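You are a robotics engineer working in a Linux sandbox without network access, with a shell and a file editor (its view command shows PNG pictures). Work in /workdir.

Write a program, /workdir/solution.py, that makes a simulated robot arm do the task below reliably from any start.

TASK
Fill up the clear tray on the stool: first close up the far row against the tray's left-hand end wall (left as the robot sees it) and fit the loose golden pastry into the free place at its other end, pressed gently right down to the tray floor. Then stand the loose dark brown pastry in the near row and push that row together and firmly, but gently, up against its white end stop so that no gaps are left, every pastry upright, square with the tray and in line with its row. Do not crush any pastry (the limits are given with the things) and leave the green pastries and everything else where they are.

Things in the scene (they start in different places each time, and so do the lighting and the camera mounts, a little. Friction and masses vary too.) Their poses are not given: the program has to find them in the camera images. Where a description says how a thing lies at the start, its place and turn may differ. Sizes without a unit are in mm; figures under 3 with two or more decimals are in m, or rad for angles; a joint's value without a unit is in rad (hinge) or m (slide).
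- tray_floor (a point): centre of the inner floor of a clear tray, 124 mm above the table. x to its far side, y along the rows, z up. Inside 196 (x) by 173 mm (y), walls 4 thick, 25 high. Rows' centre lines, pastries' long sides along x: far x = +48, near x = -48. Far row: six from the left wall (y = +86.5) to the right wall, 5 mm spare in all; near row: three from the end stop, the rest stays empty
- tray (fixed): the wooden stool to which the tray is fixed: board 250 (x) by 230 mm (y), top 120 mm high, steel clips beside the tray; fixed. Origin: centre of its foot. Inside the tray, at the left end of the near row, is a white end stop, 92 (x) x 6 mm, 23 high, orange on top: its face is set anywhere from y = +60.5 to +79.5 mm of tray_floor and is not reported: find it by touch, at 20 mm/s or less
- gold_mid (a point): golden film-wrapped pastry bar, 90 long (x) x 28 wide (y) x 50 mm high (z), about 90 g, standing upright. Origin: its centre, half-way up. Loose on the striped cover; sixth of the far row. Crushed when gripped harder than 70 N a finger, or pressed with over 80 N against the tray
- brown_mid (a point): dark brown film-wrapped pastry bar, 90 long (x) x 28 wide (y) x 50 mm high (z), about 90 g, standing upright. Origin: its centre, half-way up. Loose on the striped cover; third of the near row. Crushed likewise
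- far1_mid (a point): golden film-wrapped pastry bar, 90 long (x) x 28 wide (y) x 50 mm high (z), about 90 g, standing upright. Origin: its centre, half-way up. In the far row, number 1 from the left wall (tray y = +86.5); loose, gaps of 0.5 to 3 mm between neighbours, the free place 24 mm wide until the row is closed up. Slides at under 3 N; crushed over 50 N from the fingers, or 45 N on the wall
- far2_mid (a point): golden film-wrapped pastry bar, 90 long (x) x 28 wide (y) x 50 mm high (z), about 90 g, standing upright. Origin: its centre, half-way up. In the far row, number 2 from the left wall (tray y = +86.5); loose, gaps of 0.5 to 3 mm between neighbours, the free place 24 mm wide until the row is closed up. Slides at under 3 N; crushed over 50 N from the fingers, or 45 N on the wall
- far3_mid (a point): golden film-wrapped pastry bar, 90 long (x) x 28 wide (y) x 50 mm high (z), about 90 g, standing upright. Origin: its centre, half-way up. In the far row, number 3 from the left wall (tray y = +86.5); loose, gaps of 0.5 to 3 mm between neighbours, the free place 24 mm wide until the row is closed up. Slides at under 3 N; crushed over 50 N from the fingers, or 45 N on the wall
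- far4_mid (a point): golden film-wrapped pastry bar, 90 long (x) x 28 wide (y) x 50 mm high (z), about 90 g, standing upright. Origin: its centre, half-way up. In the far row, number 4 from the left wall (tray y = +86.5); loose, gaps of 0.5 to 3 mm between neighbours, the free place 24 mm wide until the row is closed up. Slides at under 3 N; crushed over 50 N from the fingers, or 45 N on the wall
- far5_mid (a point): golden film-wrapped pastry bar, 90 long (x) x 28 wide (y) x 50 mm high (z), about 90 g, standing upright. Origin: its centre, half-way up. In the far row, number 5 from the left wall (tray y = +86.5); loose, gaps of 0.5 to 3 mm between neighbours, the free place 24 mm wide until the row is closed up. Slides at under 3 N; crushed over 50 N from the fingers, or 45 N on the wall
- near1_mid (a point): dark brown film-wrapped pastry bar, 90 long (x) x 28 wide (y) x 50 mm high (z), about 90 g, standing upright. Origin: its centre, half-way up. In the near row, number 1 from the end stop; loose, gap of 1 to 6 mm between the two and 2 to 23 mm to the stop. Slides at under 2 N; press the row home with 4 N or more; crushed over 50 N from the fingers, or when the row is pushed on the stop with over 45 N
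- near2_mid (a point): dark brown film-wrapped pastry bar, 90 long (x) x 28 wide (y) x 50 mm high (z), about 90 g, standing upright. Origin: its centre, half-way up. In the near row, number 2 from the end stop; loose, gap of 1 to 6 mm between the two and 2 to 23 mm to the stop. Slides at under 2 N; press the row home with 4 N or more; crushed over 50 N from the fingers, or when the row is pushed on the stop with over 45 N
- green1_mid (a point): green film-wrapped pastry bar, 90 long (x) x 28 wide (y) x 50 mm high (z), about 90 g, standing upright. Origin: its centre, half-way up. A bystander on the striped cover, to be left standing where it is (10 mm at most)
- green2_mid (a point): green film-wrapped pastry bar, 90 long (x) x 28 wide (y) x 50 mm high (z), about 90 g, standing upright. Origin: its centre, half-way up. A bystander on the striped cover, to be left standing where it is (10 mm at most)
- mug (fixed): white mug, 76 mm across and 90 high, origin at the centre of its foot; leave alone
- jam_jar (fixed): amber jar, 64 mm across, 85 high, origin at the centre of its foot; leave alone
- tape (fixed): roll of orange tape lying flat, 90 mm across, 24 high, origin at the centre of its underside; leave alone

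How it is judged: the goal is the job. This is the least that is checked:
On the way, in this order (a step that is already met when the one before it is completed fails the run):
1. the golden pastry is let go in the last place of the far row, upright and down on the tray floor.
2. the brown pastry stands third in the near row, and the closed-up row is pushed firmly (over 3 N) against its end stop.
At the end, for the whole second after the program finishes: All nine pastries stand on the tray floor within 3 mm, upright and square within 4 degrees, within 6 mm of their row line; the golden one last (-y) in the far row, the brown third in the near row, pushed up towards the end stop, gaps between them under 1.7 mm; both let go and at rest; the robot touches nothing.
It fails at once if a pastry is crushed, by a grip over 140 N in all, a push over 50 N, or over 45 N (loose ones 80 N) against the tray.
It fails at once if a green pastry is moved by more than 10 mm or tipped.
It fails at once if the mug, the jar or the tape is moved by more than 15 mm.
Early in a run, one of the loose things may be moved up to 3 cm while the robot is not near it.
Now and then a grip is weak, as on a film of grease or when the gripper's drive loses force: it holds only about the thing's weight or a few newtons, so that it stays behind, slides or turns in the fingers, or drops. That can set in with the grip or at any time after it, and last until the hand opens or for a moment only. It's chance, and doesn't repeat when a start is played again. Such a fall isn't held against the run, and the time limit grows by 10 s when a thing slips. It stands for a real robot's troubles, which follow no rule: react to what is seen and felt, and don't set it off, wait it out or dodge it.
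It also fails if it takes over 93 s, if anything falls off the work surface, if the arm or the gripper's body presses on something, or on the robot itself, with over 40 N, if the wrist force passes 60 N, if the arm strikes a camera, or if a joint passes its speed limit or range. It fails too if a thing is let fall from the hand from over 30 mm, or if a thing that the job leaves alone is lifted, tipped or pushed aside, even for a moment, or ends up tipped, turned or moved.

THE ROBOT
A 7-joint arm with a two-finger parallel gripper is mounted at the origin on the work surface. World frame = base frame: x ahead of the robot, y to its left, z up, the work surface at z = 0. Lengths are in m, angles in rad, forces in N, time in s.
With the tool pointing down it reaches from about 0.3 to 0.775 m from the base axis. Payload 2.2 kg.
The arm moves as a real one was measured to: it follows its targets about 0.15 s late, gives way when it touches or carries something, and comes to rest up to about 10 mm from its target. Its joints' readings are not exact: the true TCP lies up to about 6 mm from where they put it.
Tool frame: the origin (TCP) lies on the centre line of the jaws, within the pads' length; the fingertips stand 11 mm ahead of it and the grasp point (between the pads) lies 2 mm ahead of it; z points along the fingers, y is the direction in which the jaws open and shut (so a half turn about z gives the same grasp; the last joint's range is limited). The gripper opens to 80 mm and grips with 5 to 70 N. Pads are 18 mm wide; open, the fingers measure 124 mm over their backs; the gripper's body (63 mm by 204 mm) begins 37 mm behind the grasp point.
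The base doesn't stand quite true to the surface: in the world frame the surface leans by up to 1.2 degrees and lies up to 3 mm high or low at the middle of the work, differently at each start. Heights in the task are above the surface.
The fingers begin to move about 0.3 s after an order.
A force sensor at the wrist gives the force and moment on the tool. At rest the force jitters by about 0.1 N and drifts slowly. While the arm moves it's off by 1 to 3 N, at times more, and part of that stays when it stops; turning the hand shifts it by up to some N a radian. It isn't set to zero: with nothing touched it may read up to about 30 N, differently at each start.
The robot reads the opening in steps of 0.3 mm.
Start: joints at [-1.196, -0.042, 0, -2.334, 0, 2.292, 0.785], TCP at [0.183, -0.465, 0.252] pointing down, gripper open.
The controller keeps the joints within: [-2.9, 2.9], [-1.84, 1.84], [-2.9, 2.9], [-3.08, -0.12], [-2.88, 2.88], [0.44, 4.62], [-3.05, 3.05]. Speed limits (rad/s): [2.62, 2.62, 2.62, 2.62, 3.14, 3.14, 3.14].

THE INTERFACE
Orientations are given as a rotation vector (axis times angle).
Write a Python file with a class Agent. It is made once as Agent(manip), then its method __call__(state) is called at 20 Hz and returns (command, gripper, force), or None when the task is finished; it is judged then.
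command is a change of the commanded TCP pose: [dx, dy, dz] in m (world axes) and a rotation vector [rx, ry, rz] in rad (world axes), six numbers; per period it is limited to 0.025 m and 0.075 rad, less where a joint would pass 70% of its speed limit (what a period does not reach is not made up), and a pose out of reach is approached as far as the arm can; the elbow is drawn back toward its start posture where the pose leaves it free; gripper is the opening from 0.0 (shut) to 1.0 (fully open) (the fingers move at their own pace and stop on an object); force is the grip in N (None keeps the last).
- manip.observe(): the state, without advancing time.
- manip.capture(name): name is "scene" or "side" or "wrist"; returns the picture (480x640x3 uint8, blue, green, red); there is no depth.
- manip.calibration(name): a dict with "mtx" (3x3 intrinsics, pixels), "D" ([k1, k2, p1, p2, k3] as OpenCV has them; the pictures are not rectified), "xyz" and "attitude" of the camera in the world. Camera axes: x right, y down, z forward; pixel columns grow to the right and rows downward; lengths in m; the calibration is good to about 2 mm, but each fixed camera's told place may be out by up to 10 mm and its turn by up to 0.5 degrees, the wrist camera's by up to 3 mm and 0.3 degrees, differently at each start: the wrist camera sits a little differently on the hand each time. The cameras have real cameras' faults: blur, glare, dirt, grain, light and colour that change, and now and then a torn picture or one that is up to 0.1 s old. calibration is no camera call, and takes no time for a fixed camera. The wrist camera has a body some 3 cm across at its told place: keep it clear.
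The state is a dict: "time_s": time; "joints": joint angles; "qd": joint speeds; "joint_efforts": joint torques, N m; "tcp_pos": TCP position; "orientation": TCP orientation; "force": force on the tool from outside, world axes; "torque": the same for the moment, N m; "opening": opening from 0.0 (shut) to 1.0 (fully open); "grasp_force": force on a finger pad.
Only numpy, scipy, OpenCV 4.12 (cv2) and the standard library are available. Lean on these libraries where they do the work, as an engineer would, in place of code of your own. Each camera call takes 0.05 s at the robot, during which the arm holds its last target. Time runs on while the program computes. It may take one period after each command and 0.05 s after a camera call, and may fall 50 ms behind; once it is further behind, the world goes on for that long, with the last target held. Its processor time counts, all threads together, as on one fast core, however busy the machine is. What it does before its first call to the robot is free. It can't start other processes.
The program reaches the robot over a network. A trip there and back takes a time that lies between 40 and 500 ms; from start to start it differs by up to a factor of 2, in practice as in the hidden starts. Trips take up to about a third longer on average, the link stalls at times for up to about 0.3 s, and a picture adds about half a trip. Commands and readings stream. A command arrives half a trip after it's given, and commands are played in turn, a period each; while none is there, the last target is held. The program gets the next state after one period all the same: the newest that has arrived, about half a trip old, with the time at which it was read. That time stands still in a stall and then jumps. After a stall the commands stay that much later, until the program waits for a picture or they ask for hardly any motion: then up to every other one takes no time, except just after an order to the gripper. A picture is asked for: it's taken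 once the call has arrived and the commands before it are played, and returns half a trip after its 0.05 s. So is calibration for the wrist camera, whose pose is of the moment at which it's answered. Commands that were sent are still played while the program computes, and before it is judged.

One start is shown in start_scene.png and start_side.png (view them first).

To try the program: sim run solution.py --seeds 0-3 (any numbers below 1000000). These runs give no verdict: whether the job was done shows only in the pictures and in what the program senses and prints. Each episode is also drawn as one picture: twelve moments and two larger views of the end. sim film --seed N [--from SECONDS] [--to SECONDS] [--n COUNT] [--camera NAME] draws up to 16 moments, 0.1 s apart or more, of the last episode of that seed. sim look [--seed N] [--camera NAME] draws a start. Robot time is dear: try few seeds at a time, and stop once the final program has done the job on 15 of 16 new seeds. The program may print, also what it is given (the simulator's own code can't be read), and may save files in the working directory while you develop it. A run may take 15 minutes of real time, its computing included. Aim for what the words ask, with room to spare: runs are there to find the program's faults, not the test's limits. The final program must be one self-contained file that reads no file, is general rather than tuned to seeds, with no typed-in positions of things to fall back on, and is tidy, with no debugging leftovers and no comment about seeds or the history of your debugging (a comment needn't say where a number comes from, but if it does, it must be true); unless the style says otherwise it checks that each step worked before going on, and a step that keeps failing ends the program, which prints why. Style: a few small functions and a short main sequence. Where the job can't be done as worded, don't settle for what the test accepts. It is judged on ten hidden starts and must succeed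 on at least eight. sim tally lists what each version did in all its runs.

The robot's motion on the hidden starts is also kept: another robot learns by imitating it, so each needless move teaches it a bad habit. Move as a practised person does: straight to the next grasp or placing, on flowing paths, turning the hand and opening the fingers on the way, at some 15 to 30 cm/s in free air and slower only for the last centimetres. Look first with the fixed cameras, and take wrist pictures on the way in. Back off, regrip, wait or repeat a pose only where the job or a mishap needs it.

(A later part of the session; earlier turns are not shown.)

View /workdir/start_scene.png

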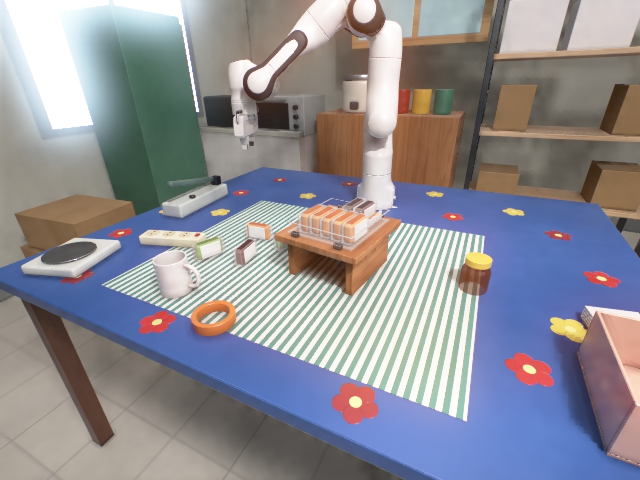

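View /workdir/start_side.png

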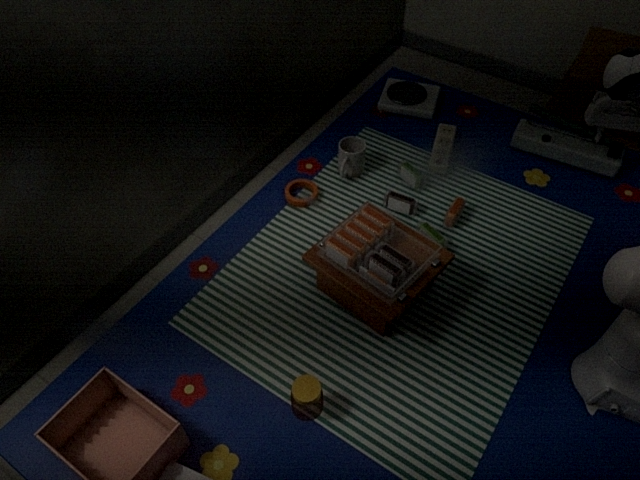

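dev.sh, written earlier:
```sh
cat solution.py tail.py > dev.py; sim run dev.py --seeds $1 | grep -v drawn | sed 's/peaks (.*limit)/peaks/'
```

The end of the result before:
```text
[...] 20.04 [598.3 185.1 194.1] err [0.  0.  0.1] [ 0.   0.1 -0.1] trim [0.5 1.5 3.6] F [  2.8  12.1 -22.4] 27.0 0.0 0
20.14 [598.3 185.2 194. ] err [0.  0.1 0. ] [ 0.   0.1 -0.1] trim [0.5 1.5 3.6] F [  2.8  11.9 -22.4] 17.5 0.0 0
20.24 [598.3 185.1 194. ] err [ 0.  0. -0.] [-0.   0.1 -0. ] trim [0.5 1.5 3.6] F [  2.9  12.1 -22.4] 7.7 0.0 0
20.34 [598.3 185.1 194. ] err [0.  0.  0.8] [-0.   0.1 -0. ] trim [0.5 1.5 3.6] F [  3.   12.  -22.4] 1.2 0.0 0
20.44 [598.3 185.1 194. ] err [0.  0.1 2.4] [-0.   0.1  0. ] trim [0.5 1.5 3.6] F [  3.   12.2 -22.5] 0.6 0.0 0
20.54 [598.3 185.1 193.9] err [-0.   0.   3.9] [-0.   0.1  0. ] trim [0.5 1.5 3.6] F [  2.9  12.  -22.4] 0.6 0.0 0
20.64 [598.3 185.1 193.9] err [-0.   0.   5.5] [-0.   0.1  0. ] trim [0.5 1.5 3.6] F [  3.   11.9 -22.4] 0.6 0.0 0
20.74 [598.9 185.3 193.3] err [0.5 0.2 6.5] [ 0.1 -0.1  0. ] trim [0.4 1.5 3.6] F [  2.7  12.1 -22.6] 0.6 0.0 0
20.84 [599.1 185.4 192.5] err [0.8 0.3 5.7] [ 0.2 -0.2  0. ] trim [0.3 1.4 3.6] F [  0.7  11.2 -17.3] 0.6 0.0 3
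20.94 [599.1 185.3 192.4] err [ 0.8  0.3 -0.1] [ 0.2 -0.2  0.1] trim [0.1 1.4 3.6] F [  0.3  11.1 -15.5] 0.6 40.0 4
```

```bash
cd /workdir && cat -n solution.py
```

```bash
cd /workdir && cat tail.py dev.sh show.py geo.py ov.py vis.py; ls data; sim tally
```

View /workdir/pics/part_0_21.png

```text
     1	"""Fill the pastry tray: close up the far row, fit the golden bar, then add the brown bar and push its row home.
     2	
     3	A pose is [x, y, z, roll, pitch, yaw]. The hand's pose is that of the tool frame turned so that z points up,
     4	a pastry's is that of the label on its top, and the tray's is that of the centre of its floor.
     5	Everything that moves the robot is a generator which yields one command per period.
     6	"""
     7	import itertools
     8	from types import SimpleNamespace
     9	
    10	import cv2
    11	import numpy as np
    12	from scipy import signal
    13	from scipy.ndimage import gaussian_filter1d, maximum_filter1d
    14	from scipy.optimize import least_squares
    15	from scipy.spatial.transform import Rotation
    16	
    17	cv2.setNumThreads(1)
    18	
    19	PERIOD = 0.05
    20	FAST, SLOW, CREEP = 0.27, 0.05, 0.016           # speeds: free air, last centimetres, by touch
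    21	TIP, FINGER_HALF, JAWS = 0.011, 0.009, 0.080    # fingertips below the TCP, half a pad's width, full opening
    22	LENGTH, WIDTH, HEIGHT = 0.090, 0.028, 0.050     # of a pastry
    23	LABEL = np.array([0.0315, 0.0076])              # half sizes of the label on its top
    24	BOARD = np.array([0.125, 0.115])                # half sizes of the stool's board
    25	FLOOR, WALL_Y, WALL_TOP, ROW_X = 0.124, 0.0865, 0.025, 0.048
    26	STOP_Y = np.array([0.0605, 0.0795])
    27	MUG_RADIUS, MUG_HEIGHT = 0.038, 0.090
    28	GRIP_DEPTH = {"golden": 0.009, "brown": 0.014}  # fingertips below the pastry's top
    29	GRIP_FORCE = 30.0
    30	HOVER = 0.105                                   # TCP above a pastry's top when looking at it
    31	
    32	
    33	class Failure(Exception):
    34	    """A step that could not be made to work."""
    35	
    36	
    37	# ---------------------------------------------------------------- geometry
    38	
    39	def pose(x=0.0, y=0.0, z=0.0, roll=0.0, pitch=0.0, yaw=0.0):
    40	    return np.array([x, y, z, roll, pitch, yaw], float)
    41	
    42	
    43	def turn(p):
    44	    return Rotation.from_euler("xyz", p[3:])
    45	
    46	
    47	def to_world(p, points):
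    48	    return points @ turn(p).as_matrix().T + p[:3]
    49	
    50	
    51	def to_local(p, points):
    52	    return (points - p[:3]) @ turn(p).as_matrix()
    53	
    54	
    55	def compose(a, b):
    56	    return np.r_[to_world(a, b[:3]), (turn(a) * turn(b)).as_euler("xyz")]
    57	
    58	
    59	def inverse(p):
    60	    return np.r_[to_local(p, np.zeros(3)), turn(p).inv().as_euler("xyz")]
    61	
    62	
    63	def wrap(angle, period=2 * np.pi):
    64	    return (angle + period / 2) % period - period / 2
    65	
    66	
    67	def plane(centre, half, step):
    68	    """A level grid of points."""
    69	    x, y = (np.arange(-np.ceil(h / step), np.ceil(h / step) + 1) * step for h in half)
    70	    return np.dstack([*np.meshgrid(x, y, indexing="ij"), np.zeros((len(x), len(y)))]) + centre
    71	
    72	
    73	def outline(half, z, nx, ny):
    74	    """The sides of a level rectangle, cut into short pieces."""
    75	    corners = np.c_[np.array([[1, -1], [1, 1], [-1, 1], [-1, -1], [1, -1]]) * half, np.full(5, z)]
    76	    cuts = [np.linspace(0.95 * a + 0.05 * b, 0.05 * a + 0.95 * b, n + 1)
    77	            for a, b, n in zip(corners, corners[1:], (ny, nx, ny, nx))]
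    78	    return np.vstack([np.stack([c[:-1], c[1:]], 1) for c in cuts])
    79	
    80	
    81	def box_distance(points, p, half):
    82	    """Level distance of points from a rectangle, negative inside it."""
    83	    d = np.abs(to_local(p, points)[..., :2]) - half
    84	    return np.linalg.norm(d.clip(0), axis=-1) + d.max(-1).clip(None, 0)
    85	
    86	
    87	# ---------------------------------------------------------------- vision
    88	
    89	RIM = outline((0.101, 0.0895), WALL_TOP, 10, 10)
    90	TRAY_EDGES = np.vstack([RIM, outline(BOARD - 0.001, -0.004, 10, 10)])
    91	LABEL_EDGES = outline(LABEL, 0.0, 4, 2)
    92	PROFILE_STEP = 0.0002
    93	FINGER_ROW = 362                                # the wrist picture is clear of the fingers above this row
    94	PAD_OUTLINES = (                                # of the open pads, in pixels, for a camera that sits as told
    95	    np.array([[72, 371], [113, 371], [118, 383], [114, 392], [122, 402], [123, 414], [117, 434], [105, 443],
    96	              [104, 452], [92, 471], [56, 472], [40, 412], [36, 410]]),
    97	    np.array([[475, 372], [435, 373], [432, 385], [435, 395], [430, 402], [430, 417], [433, 436], [439, 442],
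    98	              [439, 452], [445, 473], [480, 473], [490, 413], [496, 412]]))
    99	OPPONENTS = np.float32([[0, -1, 1], [1, -1, 0], [0, 1, 0]]).T   # log BGR to redness, blueness, lightness
   100	
   101	
   102	class View:
   103	    """A picture, in log colours, and the camera that took it."""
   104	
   105	    def __init__(self, image, calibration, opening=JAWS):
   106	        self.log = np.log(cv2.GaussianBlur(np.float32(image), (0, 0), 0.7) + np.float32(0.1 * image.mean() + 1))
   107	        self.K, self.D, self.xyz = calibration["mtx"], calibration["D"], calibration["xyz"]
   108	        self.R = Rotation.from_rotvec(calibration["attitude"]).as_matrix()
   109	        self.opening = opening
   110	
   111	    def project(self, points):
   112	        q = (points - self.xyz) @ self.R
   113	        xy = q[..., :2] / np.maximum(q[..., 2:], 1e-3)
   114	        r2 = np.minimum(xy[..., :1] ** 2 + xy[..., 1:] ** 2, 1.5)
   115	        k1, k2, p1, p2, k3 = self.D
   116	        xy = xy * (1 + r2 * (k1 + r2 * (k2 + r2 * k3)) + 2 * xy @ [[p2], [p1]]) + r2 * [p2, p1]
   117	        return xy * self.K.diagonal()[:2] + self.K[:2, 2]
   118	
   119	    def sample(self, points):
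   120	        """Log colours at a grid of points, and which of the points a wrist camera sees past the fingers."""
   121	        uv = np.float32(self.project(points))
   122	        u, v = uv[..., 0], uv[..., 1]
   123	        seen = (u > 0) & (u < 639) & (v > 0) & (v < 479) & ((v < FINGER_ROW) | (abs(u - 277) < 1850 * self.opening))
   124	        return cv2.remap(self.log, uv, None, cv2.INTER_LINEAR, borderMode=cv2.BORDER_REPLICATE), seen
   125	
   126	    def opponents(self, log):
   127	        """Redness, blueness and lightness relative to the striped cover, which fills most of a wrist picture."""
   128	        cover = np.median(cv2.GaussianBlur(self.log[:FINGER_ROW:4, ::4], (0, 0), 4) @ OPPONENTS, (0, 1))
   129	        return np.moveaxis(log @ OPPONENTS - cover, 2, 0)
   130	
   131	
   132	def camera_shift(view, hand):
   133	    """How far the wrist camera sits from its told place, from where it sees the open pads; None if unclear."""
   134	    edges = (cv2.Sobel(view.log, -1, 1, 0) ** 2 + cv2.Sobel(view.log, -1, 0, 1) ** 2).sum(2)[300:] ** 0.25
   135	    edges = np.pad(edges, ((0, 30), (0, 0)), constant_values=np.median(edges[-40:]))
   136	    shifts, reach = [], 22
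   137	    for pad in PAD_OUTLINES:
   138	        pad = pad - [0, 300]
   139	        drawn = cv2.GaussianBlur(cv2.polylines(np.zeros_like(edges), [pad], True, 1.0), (0, 0), 1.2)
   140	        (u0, v0), (u1, v1) = pad.min(0) - 5, pad.max(0) + 5
   141	        match = cv2.matchTemplate(edges[v0 - reach:v1 + reach, u0 - reach:u1 + reach], drawn[v0:v1, u0:u1],
   142	                                  cv2.TM_CCOEFF_NORMED)
   143	        _, score, _, at = cv2.minMaxLoc(cv2.resize(match, None, fx=5, fy=5, interpolation=cv2.INTER_CUBIC))
   144	        if score < 0.3:
   145	            return None
   146	        shifts.append((np.array(at) - 2) / 5 - reach)
   147	    pads = to_world(hand, np.array([[0.004, 0.045, 0], [0.004, -0.045, 0]]))
   148	    fit = least_squares(lambda d: (view.project(pads - d) - view.project(pads) - shifts).ravel(), np.zeros(3))
   149	    return fit.x if np.abs(fit.fun).max() < 2 and np.linalg.norm(fit.x) < 0.005 else None
   150	
   151	
   152	def find_stool(views):
   153	    """The tray's rough pose: the board is the one large patch that is reddish to both fixed cameras."""
   154	    step = 0.005
   155	    points, warm = plane([0.55, 0, FLOOR], (0.4, 0.6), step), []
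   156	    for view in views:
   157	        red = cv2.GaussianBlur(view.sample(points)[0] @ OPPONENTS[:, 0], (0, 0), 1)
   158	        low, high = np.percentile(red[40:-40, 50:-50], [50, 94])
   159	        warm.append(np.clip(2 * (red - low) / (high - low), 0, 1))
   160	    yaws, scores = np.radians(np.arange(-30, 31, 3)), []
   161	    for yaw in yaws:
   162	        d = box_distance(plane(0, (0.2, 0.2), step), pose(yaw=yaw), BOARD)
   163	        inside, around = d < 0, (d >= 0) & (d < 0.025)
   164	        scores.append(cv2.filter2D(np.minimum(*warm), -1, inside / inside.sum() - around / around.sum()))
   165	    k, i, j = np.unravel_index(np.argmax(scores), np.shape(scores))
   166	    return pose(*points[i, j], yaw=yaws[k]) if scores[k][i, j] > 0.3 else None
   167	
   168	
   169	def label_kernels(yaw, step):
   170	    """Filters for a label's long edges, its short edges and its plain inside."""
   171	    x, y = np.moveaxis(np.abs(to_local(pose(yaw=yaw), plane(0, (0.035, 0.035), step))[..., :2]) - LABEL, 2, 0)
   172	    sides, ends, inside = (np.float32(k / k.sum()) for k in (
   173	        np.exp(-(y / step) ** 2) * (x < -0.001), np.exp(-(x / step) ** 2) * (y < -0.001), (x < -0.002) & (y < -0.0025)))
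   174	    return 0.7 * (sides - 1.3 * inside), 0.3 * (ends - 1.3 * inside), inside
   175	
   176	
   177	LABEL_YAWS = np.radians(np.arange(-90, 90, 7.5))
   178	SEARCH_STEP = 0.0025
   179	LABEL_KERNELS = [label_kernels(yaw, SEARCH_STEP) for yaw in LABEL_YAWS]
   180	
   181	
   182	def find_pastries(view, centre, half, tray):
   183	    """Rough poses of the upright pastries on the cover around a point, by name."""
   184	    points = plane(centre, half, SEARCH_STEP)
   185	    log, seen = view.sample(points)
   186	    red, blue, light = view.opponents(log)
   187	    colour = np.dstack([
   188	        np.minimum((red - 0.15) / 0.25, -blue / 0.12),
   189	        np.minimum.reduce([(red - 0.06) / 0.14, (blue + 0.12) / 0.1, (0.5 - red) / 0.1, np.maximum(0.5, 0.6 - light)]),
   190	        np.minimum(-blue / 0.22, (0.25 - red) / 0.2)]).clip(0, 1) * seen[..., None]
   191	    around = cv2.blur(colour, (48, 48))
   192	    gx, gy = cv2.Sobel(log, -1, 0, 1, scale=1 / 8), cv2.Sobel(log, -1, 1, 0, scale=1 / 8)
   193	    xx, xy, yy = (gx * gx).sum(2) * seen, (gx * gy).sum(2) * seen, (gy * gy).sum(2) * seen
   194	    scores = []
   195	    for yaw, (sides, ends, inside) in zip(np.float32(LABEL_YAWS), LABEL_KERNELS):
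   196	        along = np.cos(yaw) ** 2 * xx + np.sin(2 * yaw) * xy + np.sin(yaw) ** 2 * yy
   197	        slopes = np.sqrt(np.abs([xx + yy - along, along]))
   198	        edge = sum(cv2.filter2D(g / (g + 0.05), -1, k) for g, k in zip(slopes, (sides, ends)))
   199	        scores.append((0.3 + edge[..., None]) * (cv2.filter2D(colour, -1, inside) - around).clip(0))
   200	    scores = np.array(scores)
   201	    best = scores.max(0) * (box_distance(points, tray, BOARD) > 0.03)[..., None]
   202	    found = []
   203	    for name, k, least in (("golden", 0, 0.3), ("green", 2, 0.3), ("green", 2, 0.3), ("brown", 1, 0.18)):
   204	        i, j = np.unravel_index(best[..., k].argmax(), seen.shape)
   205	        if best[i, j, k] > least:
   206	            found.append((name, pose(*points[i, j], yaw=LABEL_YAWS[scores[:, i, j, k].argmax()])))
   207	            best[box_distance(points, found[-1][1], (0.06, 0.03)) < 0] = 0
   208	    return found
   209	
   210	
   211	def find_mug(view, centre, half, pastries):
   212	    """The middle of the mug's rim, a colourless ring; None if it is not in sight."""
   213	    step = 0.003
   214	    points = plane([*centre[:2], MUG_HEIGHT], half, step)
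   215	    log, seen = view.sample(points)
   216	    red, blue, _ = view.opponents(log)
   217	    white = np.minimum.reduce([(red + 0.04) / 0.08, (0.3 - red) / 0.08, (0.14 - abs(blue)) / 0.05]).clip(0, 1)
   218	    slope = cv2.Sobel(log[..., 1], -1, 0, 1, scale=1 / 8) + 1j * cv2.Sobel(log[..., 1], -1, 1, 0, scale=1 / 8)
   219	    offset = plane(0, (0.042, 0.042), step) @ [1, 1j, 0]
   220	    ring, disc = np.exp(-((abs(offset) - 0.036) / 0.004) ** 2), abs(offset) < 0.036
   221	    radial = signal.correlate(slope ** 2 / (abs(slope) ** 2 + 0.0016) * seen, ring * np.exp(2j * np.angle(offset)), "same")
   222	    score = radial.real / ring.sum() * signal.correlate(np.where(seen, white, 0.8), disc / disc.sum(), "same")
   223	    for _, p in pastries:
   224	        score[box_distance(points, p, (LENGTH / 2, WIDTH / 2)) < MUG_RADIUS] = 0
   225	    return pose(*points[np.unravel_index(score.argmax(), seen.shape)]) if score.max() > 0.25 else None
   226	
   227	
   228	def tray_response(profiles):
   229	    """The rim is a pale band 4 mm wide; at the board's edge the colour turns from wood to cover."""
   230	    slope = gaussian_filter1d(profiles, 3, axis=1, order=1) / 0.012
   231	    band = np.minimum(np.roll(slope[..., 0], 10, 1), -np.roll(slope[..., 0], -10, 1))
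   232	    response = np.vstack([band[:len(RIM)], (slope[..., 0] - slope[..., 1])[len(RIM):]]).clip(0)
   233	    return response / (response + 1)
   234	
   235	
   236	def label_response(profiles):
   237	    """A label's edge is the first one outside a plain patch."""
   238	    slope = np.linalg.norm(gaussian_filter1d(profiles, 1.5, axis=1, order=1), axis=2)
   239	    slope /= slope + 0.025
   240	    return slope - 0.7 * np.roll(maximum_filter1d(slope, 13, axis=1), 13, 1)
   241	
   242	
   243	def fit_outline(view, edges, respond, guess, span, sigma, rounds, pivot=(0, 0, 0)):
   244	    """Fit a model's edges to a wrist picture: grid searches within span, then least squares with prior sigma.
   245	
   246	    Height is varied along the line of sight through the pivot. Returns the pose and a quality from 0 to 1.
   247	    """
   248	    middles, rows, sigma = edges.mean(1), np.arange(len(edges)), np.array(sigma)
   249	    normals = np.cross(edges[:, 1] - edges[:, 0], [0, 0, 1])
   250	    normals /= np.linalg.norm(normals, axis=1, keepdims=True)
   251	    strips, p = np.linspace(edges[:, 0], edges[:, 1], 8, axis=1), guess
   252	    for scale in rounds:
   253	        n = int((1.3 * scale * max(span[:2]) + 0.005) / PROFILE_STEP)
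   254	        across = np.arange(-n, n + 1) * PROFILE_STEP
   255	        points = to_world(p, strips[:, :, None] + normals[:, None, None] * across[:, None])
   256	        log, seen = view.sample(points.reshape(-1, len(across), 3))
   257	        seen = seen[:, n].reshape(-1, 8).all(1)
   258	        response = respond(log.reshape(len(edges), 8, -1, 3).mean(1)) * seen[:, None]
   259	        eye = to_local(p, view.xyz)
   260	        sight = normals - np.outer(((eye - middles) * normals).sum(1) / (eye - middles)[:, 2], [0, 0, 1])
   261	        basis = np.eye(6)
   262	        basis[2, :3] = (eye - pivot) / (eye - pivot)[2]
< truncated lines 263-488 >
... for x, roll, yaw in choices), key=lambda choice: choice[0])
   489	
   490	
   491	HAND_POINTS, GRASP_CHOICES = hand_points(), grasp_choices()
   492	
   493	
   494	def clearance(hand, obstacles):
   495	    """The least room between the hand and obstacles given as (pose, half sizes, corner radius, top)."""
   496	    points = to_world(hand, HAND_POINTS)
   497	    return min(np.maximum(box_distance(points, p, half) - radius, points[:, 2] - top).min()
   498	               for p, half, radius, top in obstacles)
   499	
   500	
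   501	def obstacles(scene, name):
   502	    """Everything but the named pastry."""
   503	    tray = scene.tray
   504	    boxes = [(tray, BOARD, 0, tray[2] - 0.004), (tray, (0.112, 0.092), 0, tray[2] + HEIGHT)]
   505	    boxes += [(p, (LENGTH / 2, WIDTH / 2), 0, p[2]) for other, p in scene.pastries if other != name]
   506	    return boxes + ([] if scene.mug is None else [(scene.mug, (0, 0), MUG_RADIUS + 0.003, scene.mug[2])])
   507	
   508	
   509	def choose_grasp(scene, name, top, yaw_now):
   510	    """The plainest grasp with room for the hand, or else the one with most room."""
   511	    best, least, boxes = None, np.inf, obstacles(scene, name)
   512	    for awkward, choice in GRASP_CHOICES:
   513	        if awkward >= least:
   514	            break
   515	        for half_turn in (0, np.pi):
   516	            hand = unwound(compose(top, choice + pose(z=TIP - GRIP_DEPTH[name], yaw=half_turn)))
   517	            turning = abs(hand[5] - yaw_now) + abs(hand[5] - scene.tray[5])
   518	            cost = awkward + 0.3 * turning + 2000 * max(0, 0.005 - clearance(hand, boxes))
   519	            if wrist_allows(hand) and cost < least:
   520	                best, least = hand, cost
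   521	    return best
   522	
   523	
   524	# ---------------------------------------------------------------- the job
   525	
   526	def attempts(what, count=3):
   527	    """Count the tries at a step; running out of them ends the program."""
   528	    yield from range(count)
   529	    raise Failure(f"could not {what}")
   530	
   531	
   532	def axis(tray, k):
   533	    return turn(tray).as_matrix()[:, k]
   534	
   535	
   536	def tips_in_tray(robot, tray):
   537	    return to_local(tray, to_world(robot.pose(), np.array([0, 0, -TIP])))
   538	
   539	
   540	def pusher(tray, x):
   541	    """Hand poses for pushing a row, as a function of the fingertips' y and z in the tray.
   542	
   543	    The fingers stand side by side along the pastry and lean back, so that their tips touch it, low down.
   544	    """
   545	    sides = [compose(pose(roll=0.09), pose(yaw=yaw)) for yaw in (-np.pi / 2, np.pi / 2)]
   546	    side = next(s for s in sides if wrist_allows(compose(tray, s + pose(x))))
   547	    return lambda y, z: compose(compose(tray, side + pose(x, y, z)), pose(z=TIP))
   548	
   549	
   550	def locate_stool(manip):
   551	    for _ in attempts("find the stool"):
   552	        tray = find_stool([View(manip.capture(name), manip.calibration(name)) for name in ("scene", "side")])
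   553	        if tray is not None:
   554	            return tray
   555	
   556	
   557	def measure_tray(robot, rough):
   558	    """Go over the tray; return its exact pose and the y of the near row's free face."""
   559	    robot.jaws = 0.04
   560	    lean = pusher(rough, 0.042)(-0.045, 0.15)
   561	    yield from robot.move((pose(*lean[:3], yaw=lean[5]), FAST))
   562	    for _ in attempts("make out the tray"):
   563	        view = yield from robot.look()
   564	        tray, quality = fit_tray(view, rough)
   565	        near, plainness = max((fit_label(view, compose(tray, pose(-ROW_X, y, HEIGHT)), (0.006, 0.007), 0.001)
   566	                               for y in (0.013, 0.002, -0.009)), key=lambda fit: fit[1])
   567	        print("tray", tray.round(4), quality, to_local(tray, near[:3]).round(4), plainness)
   568	        if quality > 0.3 and plainness > 0.15:
   569	            return tray, to_local(tray, near[:3])[1] - WIDTH / 2
   570	
   571	
   572	def note_pastries(scene, view, centre, half):
   573	    """Bring the list of pastries on the cover up to date from a picture; return the names seen in it."""
   574	    found = find_pastries(view, centre, half, scene.tray)
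   575	    scene.pastries = found + [(name, p) for name, p in scene.pastries
   576	                              if all(np.linalg.norm((p - q)[:2]) > 0.05 for _, q in found)]
   577	    return [name for name, _ in found]
   578	
   579	
   580	def push_row(robot, tray, x, gap_y, face_range, what, leaving=()):
   581	    """Put the fingertips down at gap_y and push the row home; return its free face's y and the legs out of the tray."""
   582	    at, robot.jaws = pusher(tray, x), 0.04
   583	    for _ in attempts(what):
   584	        down = yield from robot.lower(*leaving, (at(gap_y - 0.003, 0.066), 0.2), (at(gap_y - 0.003, 0.042), 0.06),
   585	                                      (at(gap_y, 0.032), SLOW), (at(gap_y, 0.012), SLOW))
   586	        _, y, z = tips_in_tray(robot, tray)
   587	        print("down", down, y, z)
   588	        if not down:
   589	            gap_y += -0.003 if z > (HEIGHT + WALL_TOP) / 2 else 0.003
   590	            leaving = [(at(y, 0.06), 0.1)]
   591	            continue
   592	        felt = yield from robot.press(axis(tray, 1), face_range[1] - gap_y, 8)
   593	        yield from robot.wait(0.2)
   594	        y = tips_in_tray(robot, tray)[1]
   595	        robot.ease()
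   596	        leaving = [(at(y - 0.007, 0.013), 0.022), (at(y - 0.008, 0.06), 0.12)]
   597	        print("pushed", felt, y + FINGER_HALF)
   598	        if felt and y + FINGER_HALF > face_range[0] - 0.003:
   599	            return y + FINGER_HALF, leaving
   600	
   601	
   602	def pick(robot, scene, name, leaving):
   603	    """Go to a pastry, by the given legs first, and grip it; return its pose in the hand."""
   604	    for attempt in attempts(f"grip the {name} pastry", 4):
   605	        top = dict(scene.pastries).get(name)
   606	        if top is None:
   607	            raise Failure(f"could not find the {name} pastry")
   608	        start = leaving[-1][0] if leaving else robot.goal
   609	        over = pose(*top[:2], top[2] + HOVER + 0.02 * attempt, yaw=choose_grasp(scene, name, top, start[5])[5])
   610	        robot.jaws = 0.04
   611	        yield from robot.move(*leaving, *route(start, over, scene.tray))
   612	        leaving = []
   613	        view = yield from robot.look()
   614	        if name not in note_pastries(scene, view, top[:3], (0.11, 0.11)):
   615	            continue
   616	        top, quality = fit_label(view, dict(scene.pastries[::-1])[name])
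   617	        print("label", top.round(4), quality)
   618	        if quality < 0.2:
   619	            continue
   620	        grasp = choose_grasp(scene, name, top, over[5])
   621	        print("grasp", compose(inverse(top), grasp).round(3), clearance(grasp, obstacles(scene, name)))
   622	        skew = abs(wrap(grasp[5] - top[5], np.pi))
   623	        robot.jaws = min(JAWS, WIDTH / np.cos(skew) + 2 * FINGER_HALF * np.tan(skew) + 0.012)
   624	        down = yield from robot.lower((grasp + pose(z=0.06), 0.2), (grasp + pose(z=0.028), 0.15), (grasp, SLOW))
   625	        if down or robot.pose()[2] < grasp[2] + 0.003:
   626	            yield from robot.set_jaws(0.0)
   627	            held = compose(inverse(robot.pose()), top)
   628	            print("held", down, held.round(4), robot.opening())
   629	            if not robot.empty():
   630	                return pose(held[0], 0, held[2])
   631	        yield from robot.set_jaws(0.04)
   632	
   633	
   634	def holder(tray, held):
   635	    """Hand poses as a function of where in the tray the middle of the held pastry's base is to be."""
   636	    return lambda x, y, z: compose(compose(tray, pose(x, y, z + HEIGHT)), inverse(held))
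   637	
   638	
   639	def carry(robot, tray, held, spot):
   640	    """Take the pastry to just above a spot in the tray; return how it now lies in the hand, None if it has dropped."""
   641	    if not (yield from robot.move(*route(robot.goal, holder(tray, held)(*spot, 0.064), tray, HEIGHT - 0.005),
   642	                                  unless=robot.empty)):
   643	        return None
   644	    view = yield from robot.look()
   645	    seen, quality = fit_label(view, compose(robot.pose(), held), (0.012, 0.002), 0.004, 0.1)
   646	    seen = compose(inverse(robot.pose()), seen)
   647	    print("in hand", (seen - held).round(4), quality, robot.opening())
   648	    return None if robot.empty() else held
   649	
   650	
   651	def insert(robot, tray, held, above, inside, depth, nudges):
   652	    """Lower the pastry past its neighbours at one spot and past the wall at another, nudged aside if it lands on them."""
   653	    at, above, inside, leaving = holder(tray, held), np.array(above), np.array(inside), []
   654	    for _ in attempts("lower the pastry into its row"):
   655	        down = yield from robot.lower(*leaving, (at(*above, 0.044), SLOW), (at(*inside, 0.033), 0.04), (at(*inside, depth), SLOW))
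   656	        base = to_local(tray, compose(robot.pose(), held)[:3]) - [0, 0, HEIGHT]
   657	        print("inserted", down, base.round(4), tips_in_tray(robot, tray).round(4))
   658	        if down or base[2] < depth + 0.005:
   659	            return
   660	        nudge = nudges[0] if base[2] > (HEIGHT + WALL_TOP) / 2 else nudges[1]
   661	        above, inside = above + nudge, inside + nudge
   662	        leaving = [(at(*base[:2], 0.058), SLOW), (at(*above, 0.058), 0.02)]
   663	
   664	
   665	def deliver(robot, scene, name, spot, leaving):
   666	    """Fetch a pastry to above its spot in the tray, again if it slips; return its pose in the hand."""
   667	    for _ in attempts(f"bring the {name} pastry to the tray"):
   668	        held = yield from pick(robot, scene, name, leaving)
   669	        held = yield from carry(robot, scene.tray, held, spot)
   670	        if held is not None:
   671	            scene.pastries = [(other, p) for other, p in scene.pastries if other != name]
   672	            return held
   673	        print("DROPPED")
   674	        leaving = []
   675	
   676	
   677	def fit_golden(robot, scene, leaving):
   678	    """The fingers cannot follow the pastry into its place: it is let go just short of the floor and pressed down."""
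   679	    tray, y = scene.tray, WALL_Y - 5.5 * WIDTH
   680	    above = (ROW_X - 0.001, y - 0.005)
   681	    held = yield from deliver(robot, scene, "golden", above, leaving)
   682	    yield from insert(robot, tray, held, above, (ROW_X - 0.001, y - 0.0018), held[2] + TIP + 0.003,
   683	                      ((0, -0.002), (-0.002, 0.002)))
   684	    felt = yield from robot.press(axis(tray, 1), 0.005, 2, 0.012)
   685	    print("side", felt, tips_in_tray(robot, tray).round(4))
   686	    robot.ease()
   687	    yield from robot.set_jaws(0.034)
   688	    for attempt in attempts("press the golden pastry down to the tray floor"):
   689	        yield from robot.set_jaws(0.0)
   690	        if robot.empty():
   691	            felt = yield from robot.press(-axis(tray, 2), 0.03, 4 + 4 * attempt)
   692	            yield from robot.wait(0.15)
   693	            print("top", felt, tips_in_tray(robot, tray).round(4))
   694	            robot.ease()
   695	            if felt and abs(tips_in_tray(robot, tray)[2] - HEIGHT) < 0.004:
   696	                return [(robot.goal + pose(z=0.02), 0.12)]
   697	        yield from robot.set_jaws(0.034)
   698	        yield from robot.move((robot.goal + pose(z=0.012), SLOW))
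   699	
   700	
   701	def stand_brown(robot, scene, face, leaving):
   702	    """Stand the brown pastry in the near row, a finger's thickness from its neighbour; return its free face's y."""
   703	    tray, y = scene.tray, face - 0.022 - WIDTH / 2
   704	    above = (-ROW_X - 0.004, y)
   705	    held = yield from deliver(robot, scene, "brown", above, leaving)
   706	    yield from insert(robot, tray, held, above, (-ROW_X - 0.001, y), 0.003, ((-0.003, -0.002), (0.003, 0)))
   707	    felt = yield from robot.press(-axis(tray, 2), 0.008, 2.5)
   708	    print("stood", felt, (to_local(tray, compose(robot.pose(), held)[:3]) - [0, 0, HEIGHT]).round(4))
   709	    robot.ease()
   710	    yield from robot.set_jaws(0.034)
   711	    return y - WIDTH / 2, [(robot.goal + pose(z=0.032), 0.12)]
   712	
   713	
   714	def close_near_row(robot, tray, face, leaving):
   715	    """Push the near row against its stop, then see from above that it is closed up."""
   716	    for _ in attempts("close the gaps in the near row", 2):
   717	        face, leaving = yield from push_row(robot, tray, -ROW_X, max(face - FINGER_HALF - 0.005, -WALL_Y + 0.012),
   718	                                            STOP_Y - 3 * WIDTH, "push the near row home", leaving)
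   719	        yield from robot.move(*leaving, (pusher(tray, -ROW_X)(face + 0.02, 0.13), FAST))
   720	        view = yield from robot.look()
   721	        fits = [fit_label(view, compose(tray, pose(-ROW_X, face + k * WIDTH, HEIGHT)), height=0.001) for k in (0.45, 1.45, 2.45)]
   722	        ys = [to_local(tray, p[:3])[1] for p, quality in fits if quality > 0.3]
   723	        print("final", np.array([[*to_local(tray, p[:3]), np.degrees(p[5] - tray[5]), q] for p, q in fits]).round(4).tolist())
   724	        if len(ys) < 3 or np.diff(ys).max() < WIDTH + 0.0017:
   725	            return
   726	        leaving = []
   727	
   728	
   729	def fill_tray(robot):
   730	    rough = locate_stool(robot.manip)
   731	    robot.calibrate()
   732	    yield from robot.move((pose(0.56, -0.33, 0.37, yaw=-1.45), FAST))
   733	    survey = yield from robot.look()
   734	    tray, near_face = yield from measure_tray(robot, rough)
   735	
   736	    closed = WALL_Y - 5 * WIDTH
   737	    _, leaving = yield from push_row(robot, tray, ROW_X, -WALL_Y + 0.013, (closed, closed), "close up the far row")
   738	    scene = SimpleNamespace(tray=tray, pastries=[])
   739	    note_pastries(scene, survey, [0.55, -0.23, HEIGHT], (0.26, 0.27))
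   740	    scene.mug = find_mug(survey, [0.6, -0.23], (0.28, 0.26), scene.pastries)
   741	    print([(n, p[[0, 1, 5]].round(3).tolist()) for n, p in scene.pastries], scene.mug)
   742	    leaving = yield from fit_golden(robot, scene, leaving)
   743	    face, leaving = yield from stand_brown(robot, scene, near_face, leaving)
   744	    yield from close_near_row(robot, tray, face, leaving)
   745	
   746	
   747	class Agent:
   748	    def __init__(self, manip):
   749	        self.robot = Robot(manip)
   750	        self.job = fill_tray(self.robot)
   751	
   752	    def __call__(self, state):
   753	        self.robot.state = state
   754	        try:
   755	            return next(self.job, None)
   756	        except Failure as failure:
   757	            print(f"Stopped: {failure}.")
   758	            return None
```

```text

# ---- development logging
import pickle as _pk, traceback as _tb, builtins as _b
_LOG=[]; _SHOTS=[]; _R=[None]
def print(*a): _b.print('%.2f'%_R[0].state['time_s'],*[round(float(x),4) if isinstance(x,(float,np.floating)) else x for x in a])
_VI=View.__init__
def _vi(s,image,cal,opening=JAWS):
    _VI(s,image,cal,opening); _SHOTS.append((image,dict(cal),opening,_R[0].pose(),_R[0].state['time_s']))
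View.__init__=_vi
_A=Agent
class Agent(_A):
    def __init__(s,m): _A.__init__(s,m); _R[0]=s.robot; s.done=False; np.set_printoptions(suppress=True,linewidth=160,precision=4)
    def __call__(s,st):
        try: r=_A.__call__(s,st)
        except Exception: _b.print(_tb.format_exc()); r=None
        _LOG.append((st,s.robot.goal.copy(),s.robot.trim.copy(),s.robot.pose(),s.robot.jaws))
        if r is None or len(_LOG)%100==0:
            key='%.4f'%_SHOTS[0][1]['xyz'][0]
            _pk.dump((_LOG,_SHOTS),open('data/r_%s.pkl'%key,'wb'))
            if r is None: print('key',key)
        return r
cat solution.py tail.py > dev.py; sim run dev.py --seeds $1 | grep -v drawn | sed 's/peaks (.*limit)/peaks/'
import sys; from vis import *
import solution as so
def load(k): return pickle.load(open('data/r_%s.pkl'%(order[int(k)] if '.' not in k else k),'rb'))
if __name__=='__main__':
    log,sh=load(sys.argv[1])
    if len(sys.argv)==2:
        l=[]
        for s in sh[3:]:
            im=cv2.convertScaleAbs(s[0],alpha=110/s[0].mean()); cv2.putText(im,'%.1f'%s[4],(5,20),0,.7,(0,255,255),2); l.append(im)
        cv2.imwrite('pics/a.png',grid(l,3))
    else:
        for st,g,trim,p,j in log[::int(sys.argv[4]) if len(sys.argv)>4 else 2]:
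            if float(sys.argv[2])<=st['time_s']<=float(sys.argv[3]): print('%.2f'%st['time_s'],(p[:3]*1e3).round(1),'err',((p-g)[:3]*1e3).round(1),np.degrees(p-g)[3:].round(1),'trim',(trim[:3]*1e3).round(1),'F',st['force'].round(1),'%.1f %.1f %.0f'%(st['opening']*80,j*1e3,st['grasp_force']))
from show import *; from solution import *
import sys
for key in sys.argv[1:]:
    log,sh=load(key); V=[View(*s[:3]) for s in sh]
    t0=find_stool(V[:2]); tray,q=fit_tray(V[4],t0); print(key,'tray',tray[:3]*1e3,np.degrees(tray[3:]),q)
    def labels(v,tr,L):
        for x,y in L:
            p,q=fit_label(v,compose(tr,pose(x,y,.05)),(.006,.006),.003); print('     ',to_local(tr,p[:3])*1e3,'%.1f %.2f'%(np.degrees(p[5]-tr[5]),q))
    labels(V[4],tray,[(.048,-.0485),(.048,-.018),(.048,.012),(-.048,.012)])
    for k,v in enumerate(V[5:],5):
        if box_distance(sh[k][3][:3],tray,BOARD)>0: continue
        t,q=fit_outline(v,TRAY_EDGES,tray_response,tray,(.006,.006,.004,0,0,.02),(.005,.005,.002,.002,.002,.005),(1,.3)); print('  view',k,to_local(tray,t[:3])*1e3,np.degrees(t-tray)[3:],'%.2f'%q)
    labels(V[-1],t,[(.048,.0725-.028*i) for i in range(6)]+[(-.048,y) for y in (.067,.039,.011)])
from show import *; from solution import *
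log,sh=load(sys.argv[1]); V=[View(*s[:3]) for s in sh]
t0=find_stool(V[:2]); tray,q=fit_tray(V[4],t0); out=[]
for k,v in enumerate(V[4:],4):
    if box_distance(sh[k][3][:3],tray,BOARD)>0: continue
    im=cv2.resize(cv2.convertScaleAbs(sh[k][0],alpha=120/sh[k][0].mean()),None,fx=1.5,fy=1.5)
    E=np.vstack([TRAY_EDGES]+[LABEL_EDGES+[.048,.0725-.028*i,.05] for i in range(6)])
    for e in E: uv=(v.project(to_world(tray,e))*1.5+.75).astype(int); cv2.line(im,tuple(uv[0]),tuple(uv[1]),(255,0,0))
    out.append(im)
cv2.imwrite('pics/a.png',grid(out,2))
import pickle,glob,cv2,numpy as np
from scipy.spatial.transform import Rotation as Ro
np.set_printoptions(precision=2,suppress=True,linewidth=170)
order='1.2179 1.2298 1.2340 1.2266 1.2391 1.2262 1.2273 1.2065 1.2565 1.2291 1.2274 1.2080 1.2170 1.2456 1.2309 1.2167 1.2446 1.2305 1.2227 1.2402 1.2230 1.2265 1.2319'.split()
S=[pickle.load(open(glob.glob('data/p[12]_%s.pkl'%o)[0],'rb'))[1] for o in order]
def proj(c,P):
    Q=Ro.from_rotvec(c['attitude']).inv().apply(P.reshape(-1,3)-c['xyz'])
    return cv2.projectPoints(Q,np.zeros(3),np.zeros(3),c['mtx'],c['D'])[0].reshape(P.shape[:-1]+(2,)).astype(np.float32)
def ortho(im,c,x0,x1,y0,y1,z,r):
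    X,Y=np.meshgrid(np.arange(x1,x0,-r),np.arange(y1,y0,-r),indexing='ij')
    return cv2.remap(im,proj(c,np.dstack([X,Y,X*0+z])),None,cv2.INTER_LINEAR)
def grid(l,n):
    l=l+[l[0]*0]*(-len(l)%n)
    return np.vstack([np.hstack(l[i:i+n]) for i in range(0,len(l),n)])
id.pkl
p0_0_1000.pkl
p1_1.2179.pkl
p1_1.2298.pkl
p1_1.2340.pkl
p2_1.2065.pkl
p2_1.2080.pkl
p2_1.2167.pkl
p2_1.2170.pkl
p2_1.2227.pkl
p2_1.2230.pkl
p2_1.2262.pkl
p2_1.2265.pkl
p2_1.2266.pkl
p2_1.2273.pkl
p2_1.2274.pkl
p2_1.2291.pkl
p2_1.2305.pkl
p2_1.2309.pkl
p2_1.2319.pkl
p2_1.2391.pkl
p2_1.2402.pkl
p2_1.2446.pkl
p2_1.2456.pkl
p2_1.2565.pkl
p3_1.2065.pkl
p3_1.2080.pkl
p3_1.2167.pkl
p3_1.2170.pkl
p3_1.2265.pkl
p3_1.2391.pkl
p3_1.2402.pkl
p3_1.2565.pkl
r_1.2167.pkl
r_1.2179.pkl
r_1.2265.pkl
r_1.2298.pkl
version 1, probe0.py: 1 runs, on seeds 0; peak wrist force 0 N, highest fall 0 mm, largest shift of a thing to be left alone 0 mm
version 2, probe1.py: 3 runs, on seeds 0-2; peak wrist force 1 N, highest fall 0 mm, largest shift of a thing to be left alone 0 mm
version 3, probe2.py: 20 runs, on seeds 3-22; peak wrist force 0 N, highest fall 0 mm, largest shift of a thing to be left alone 0 mm
version 4, probe3.py: 8 runs, on seeds 4,7-8,11-12,15,19,21; peak wrist force 2 N, highest fall 0 mm, largest shift of a thing to be left alone 0 mm
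version 5, dev.py: 1 runs, on seeds 0; peak wrist force 35 N, highest fall 200 mm, largest shift of a thing to be left alone 0 mm
version 6, probe4.py: 1 runs, on seeds 0; peak wrist force 2 N, highest fall 0 mm, largest shift of a thing to be left alone 0 mm
version 7, dev.py: 1 runs, on seeds 0; peak wrist force 13 N, highest fall 7 mm, largest shift of a thing to be left alone 0 mm
version 8, dev.py: 4 runs, on seeds 0-1,15,21; peak wrist force 15 N, highest fall 15 mm, largest shift of a thing to be left alone 0 mm
The program as it stands hasn't run.
```

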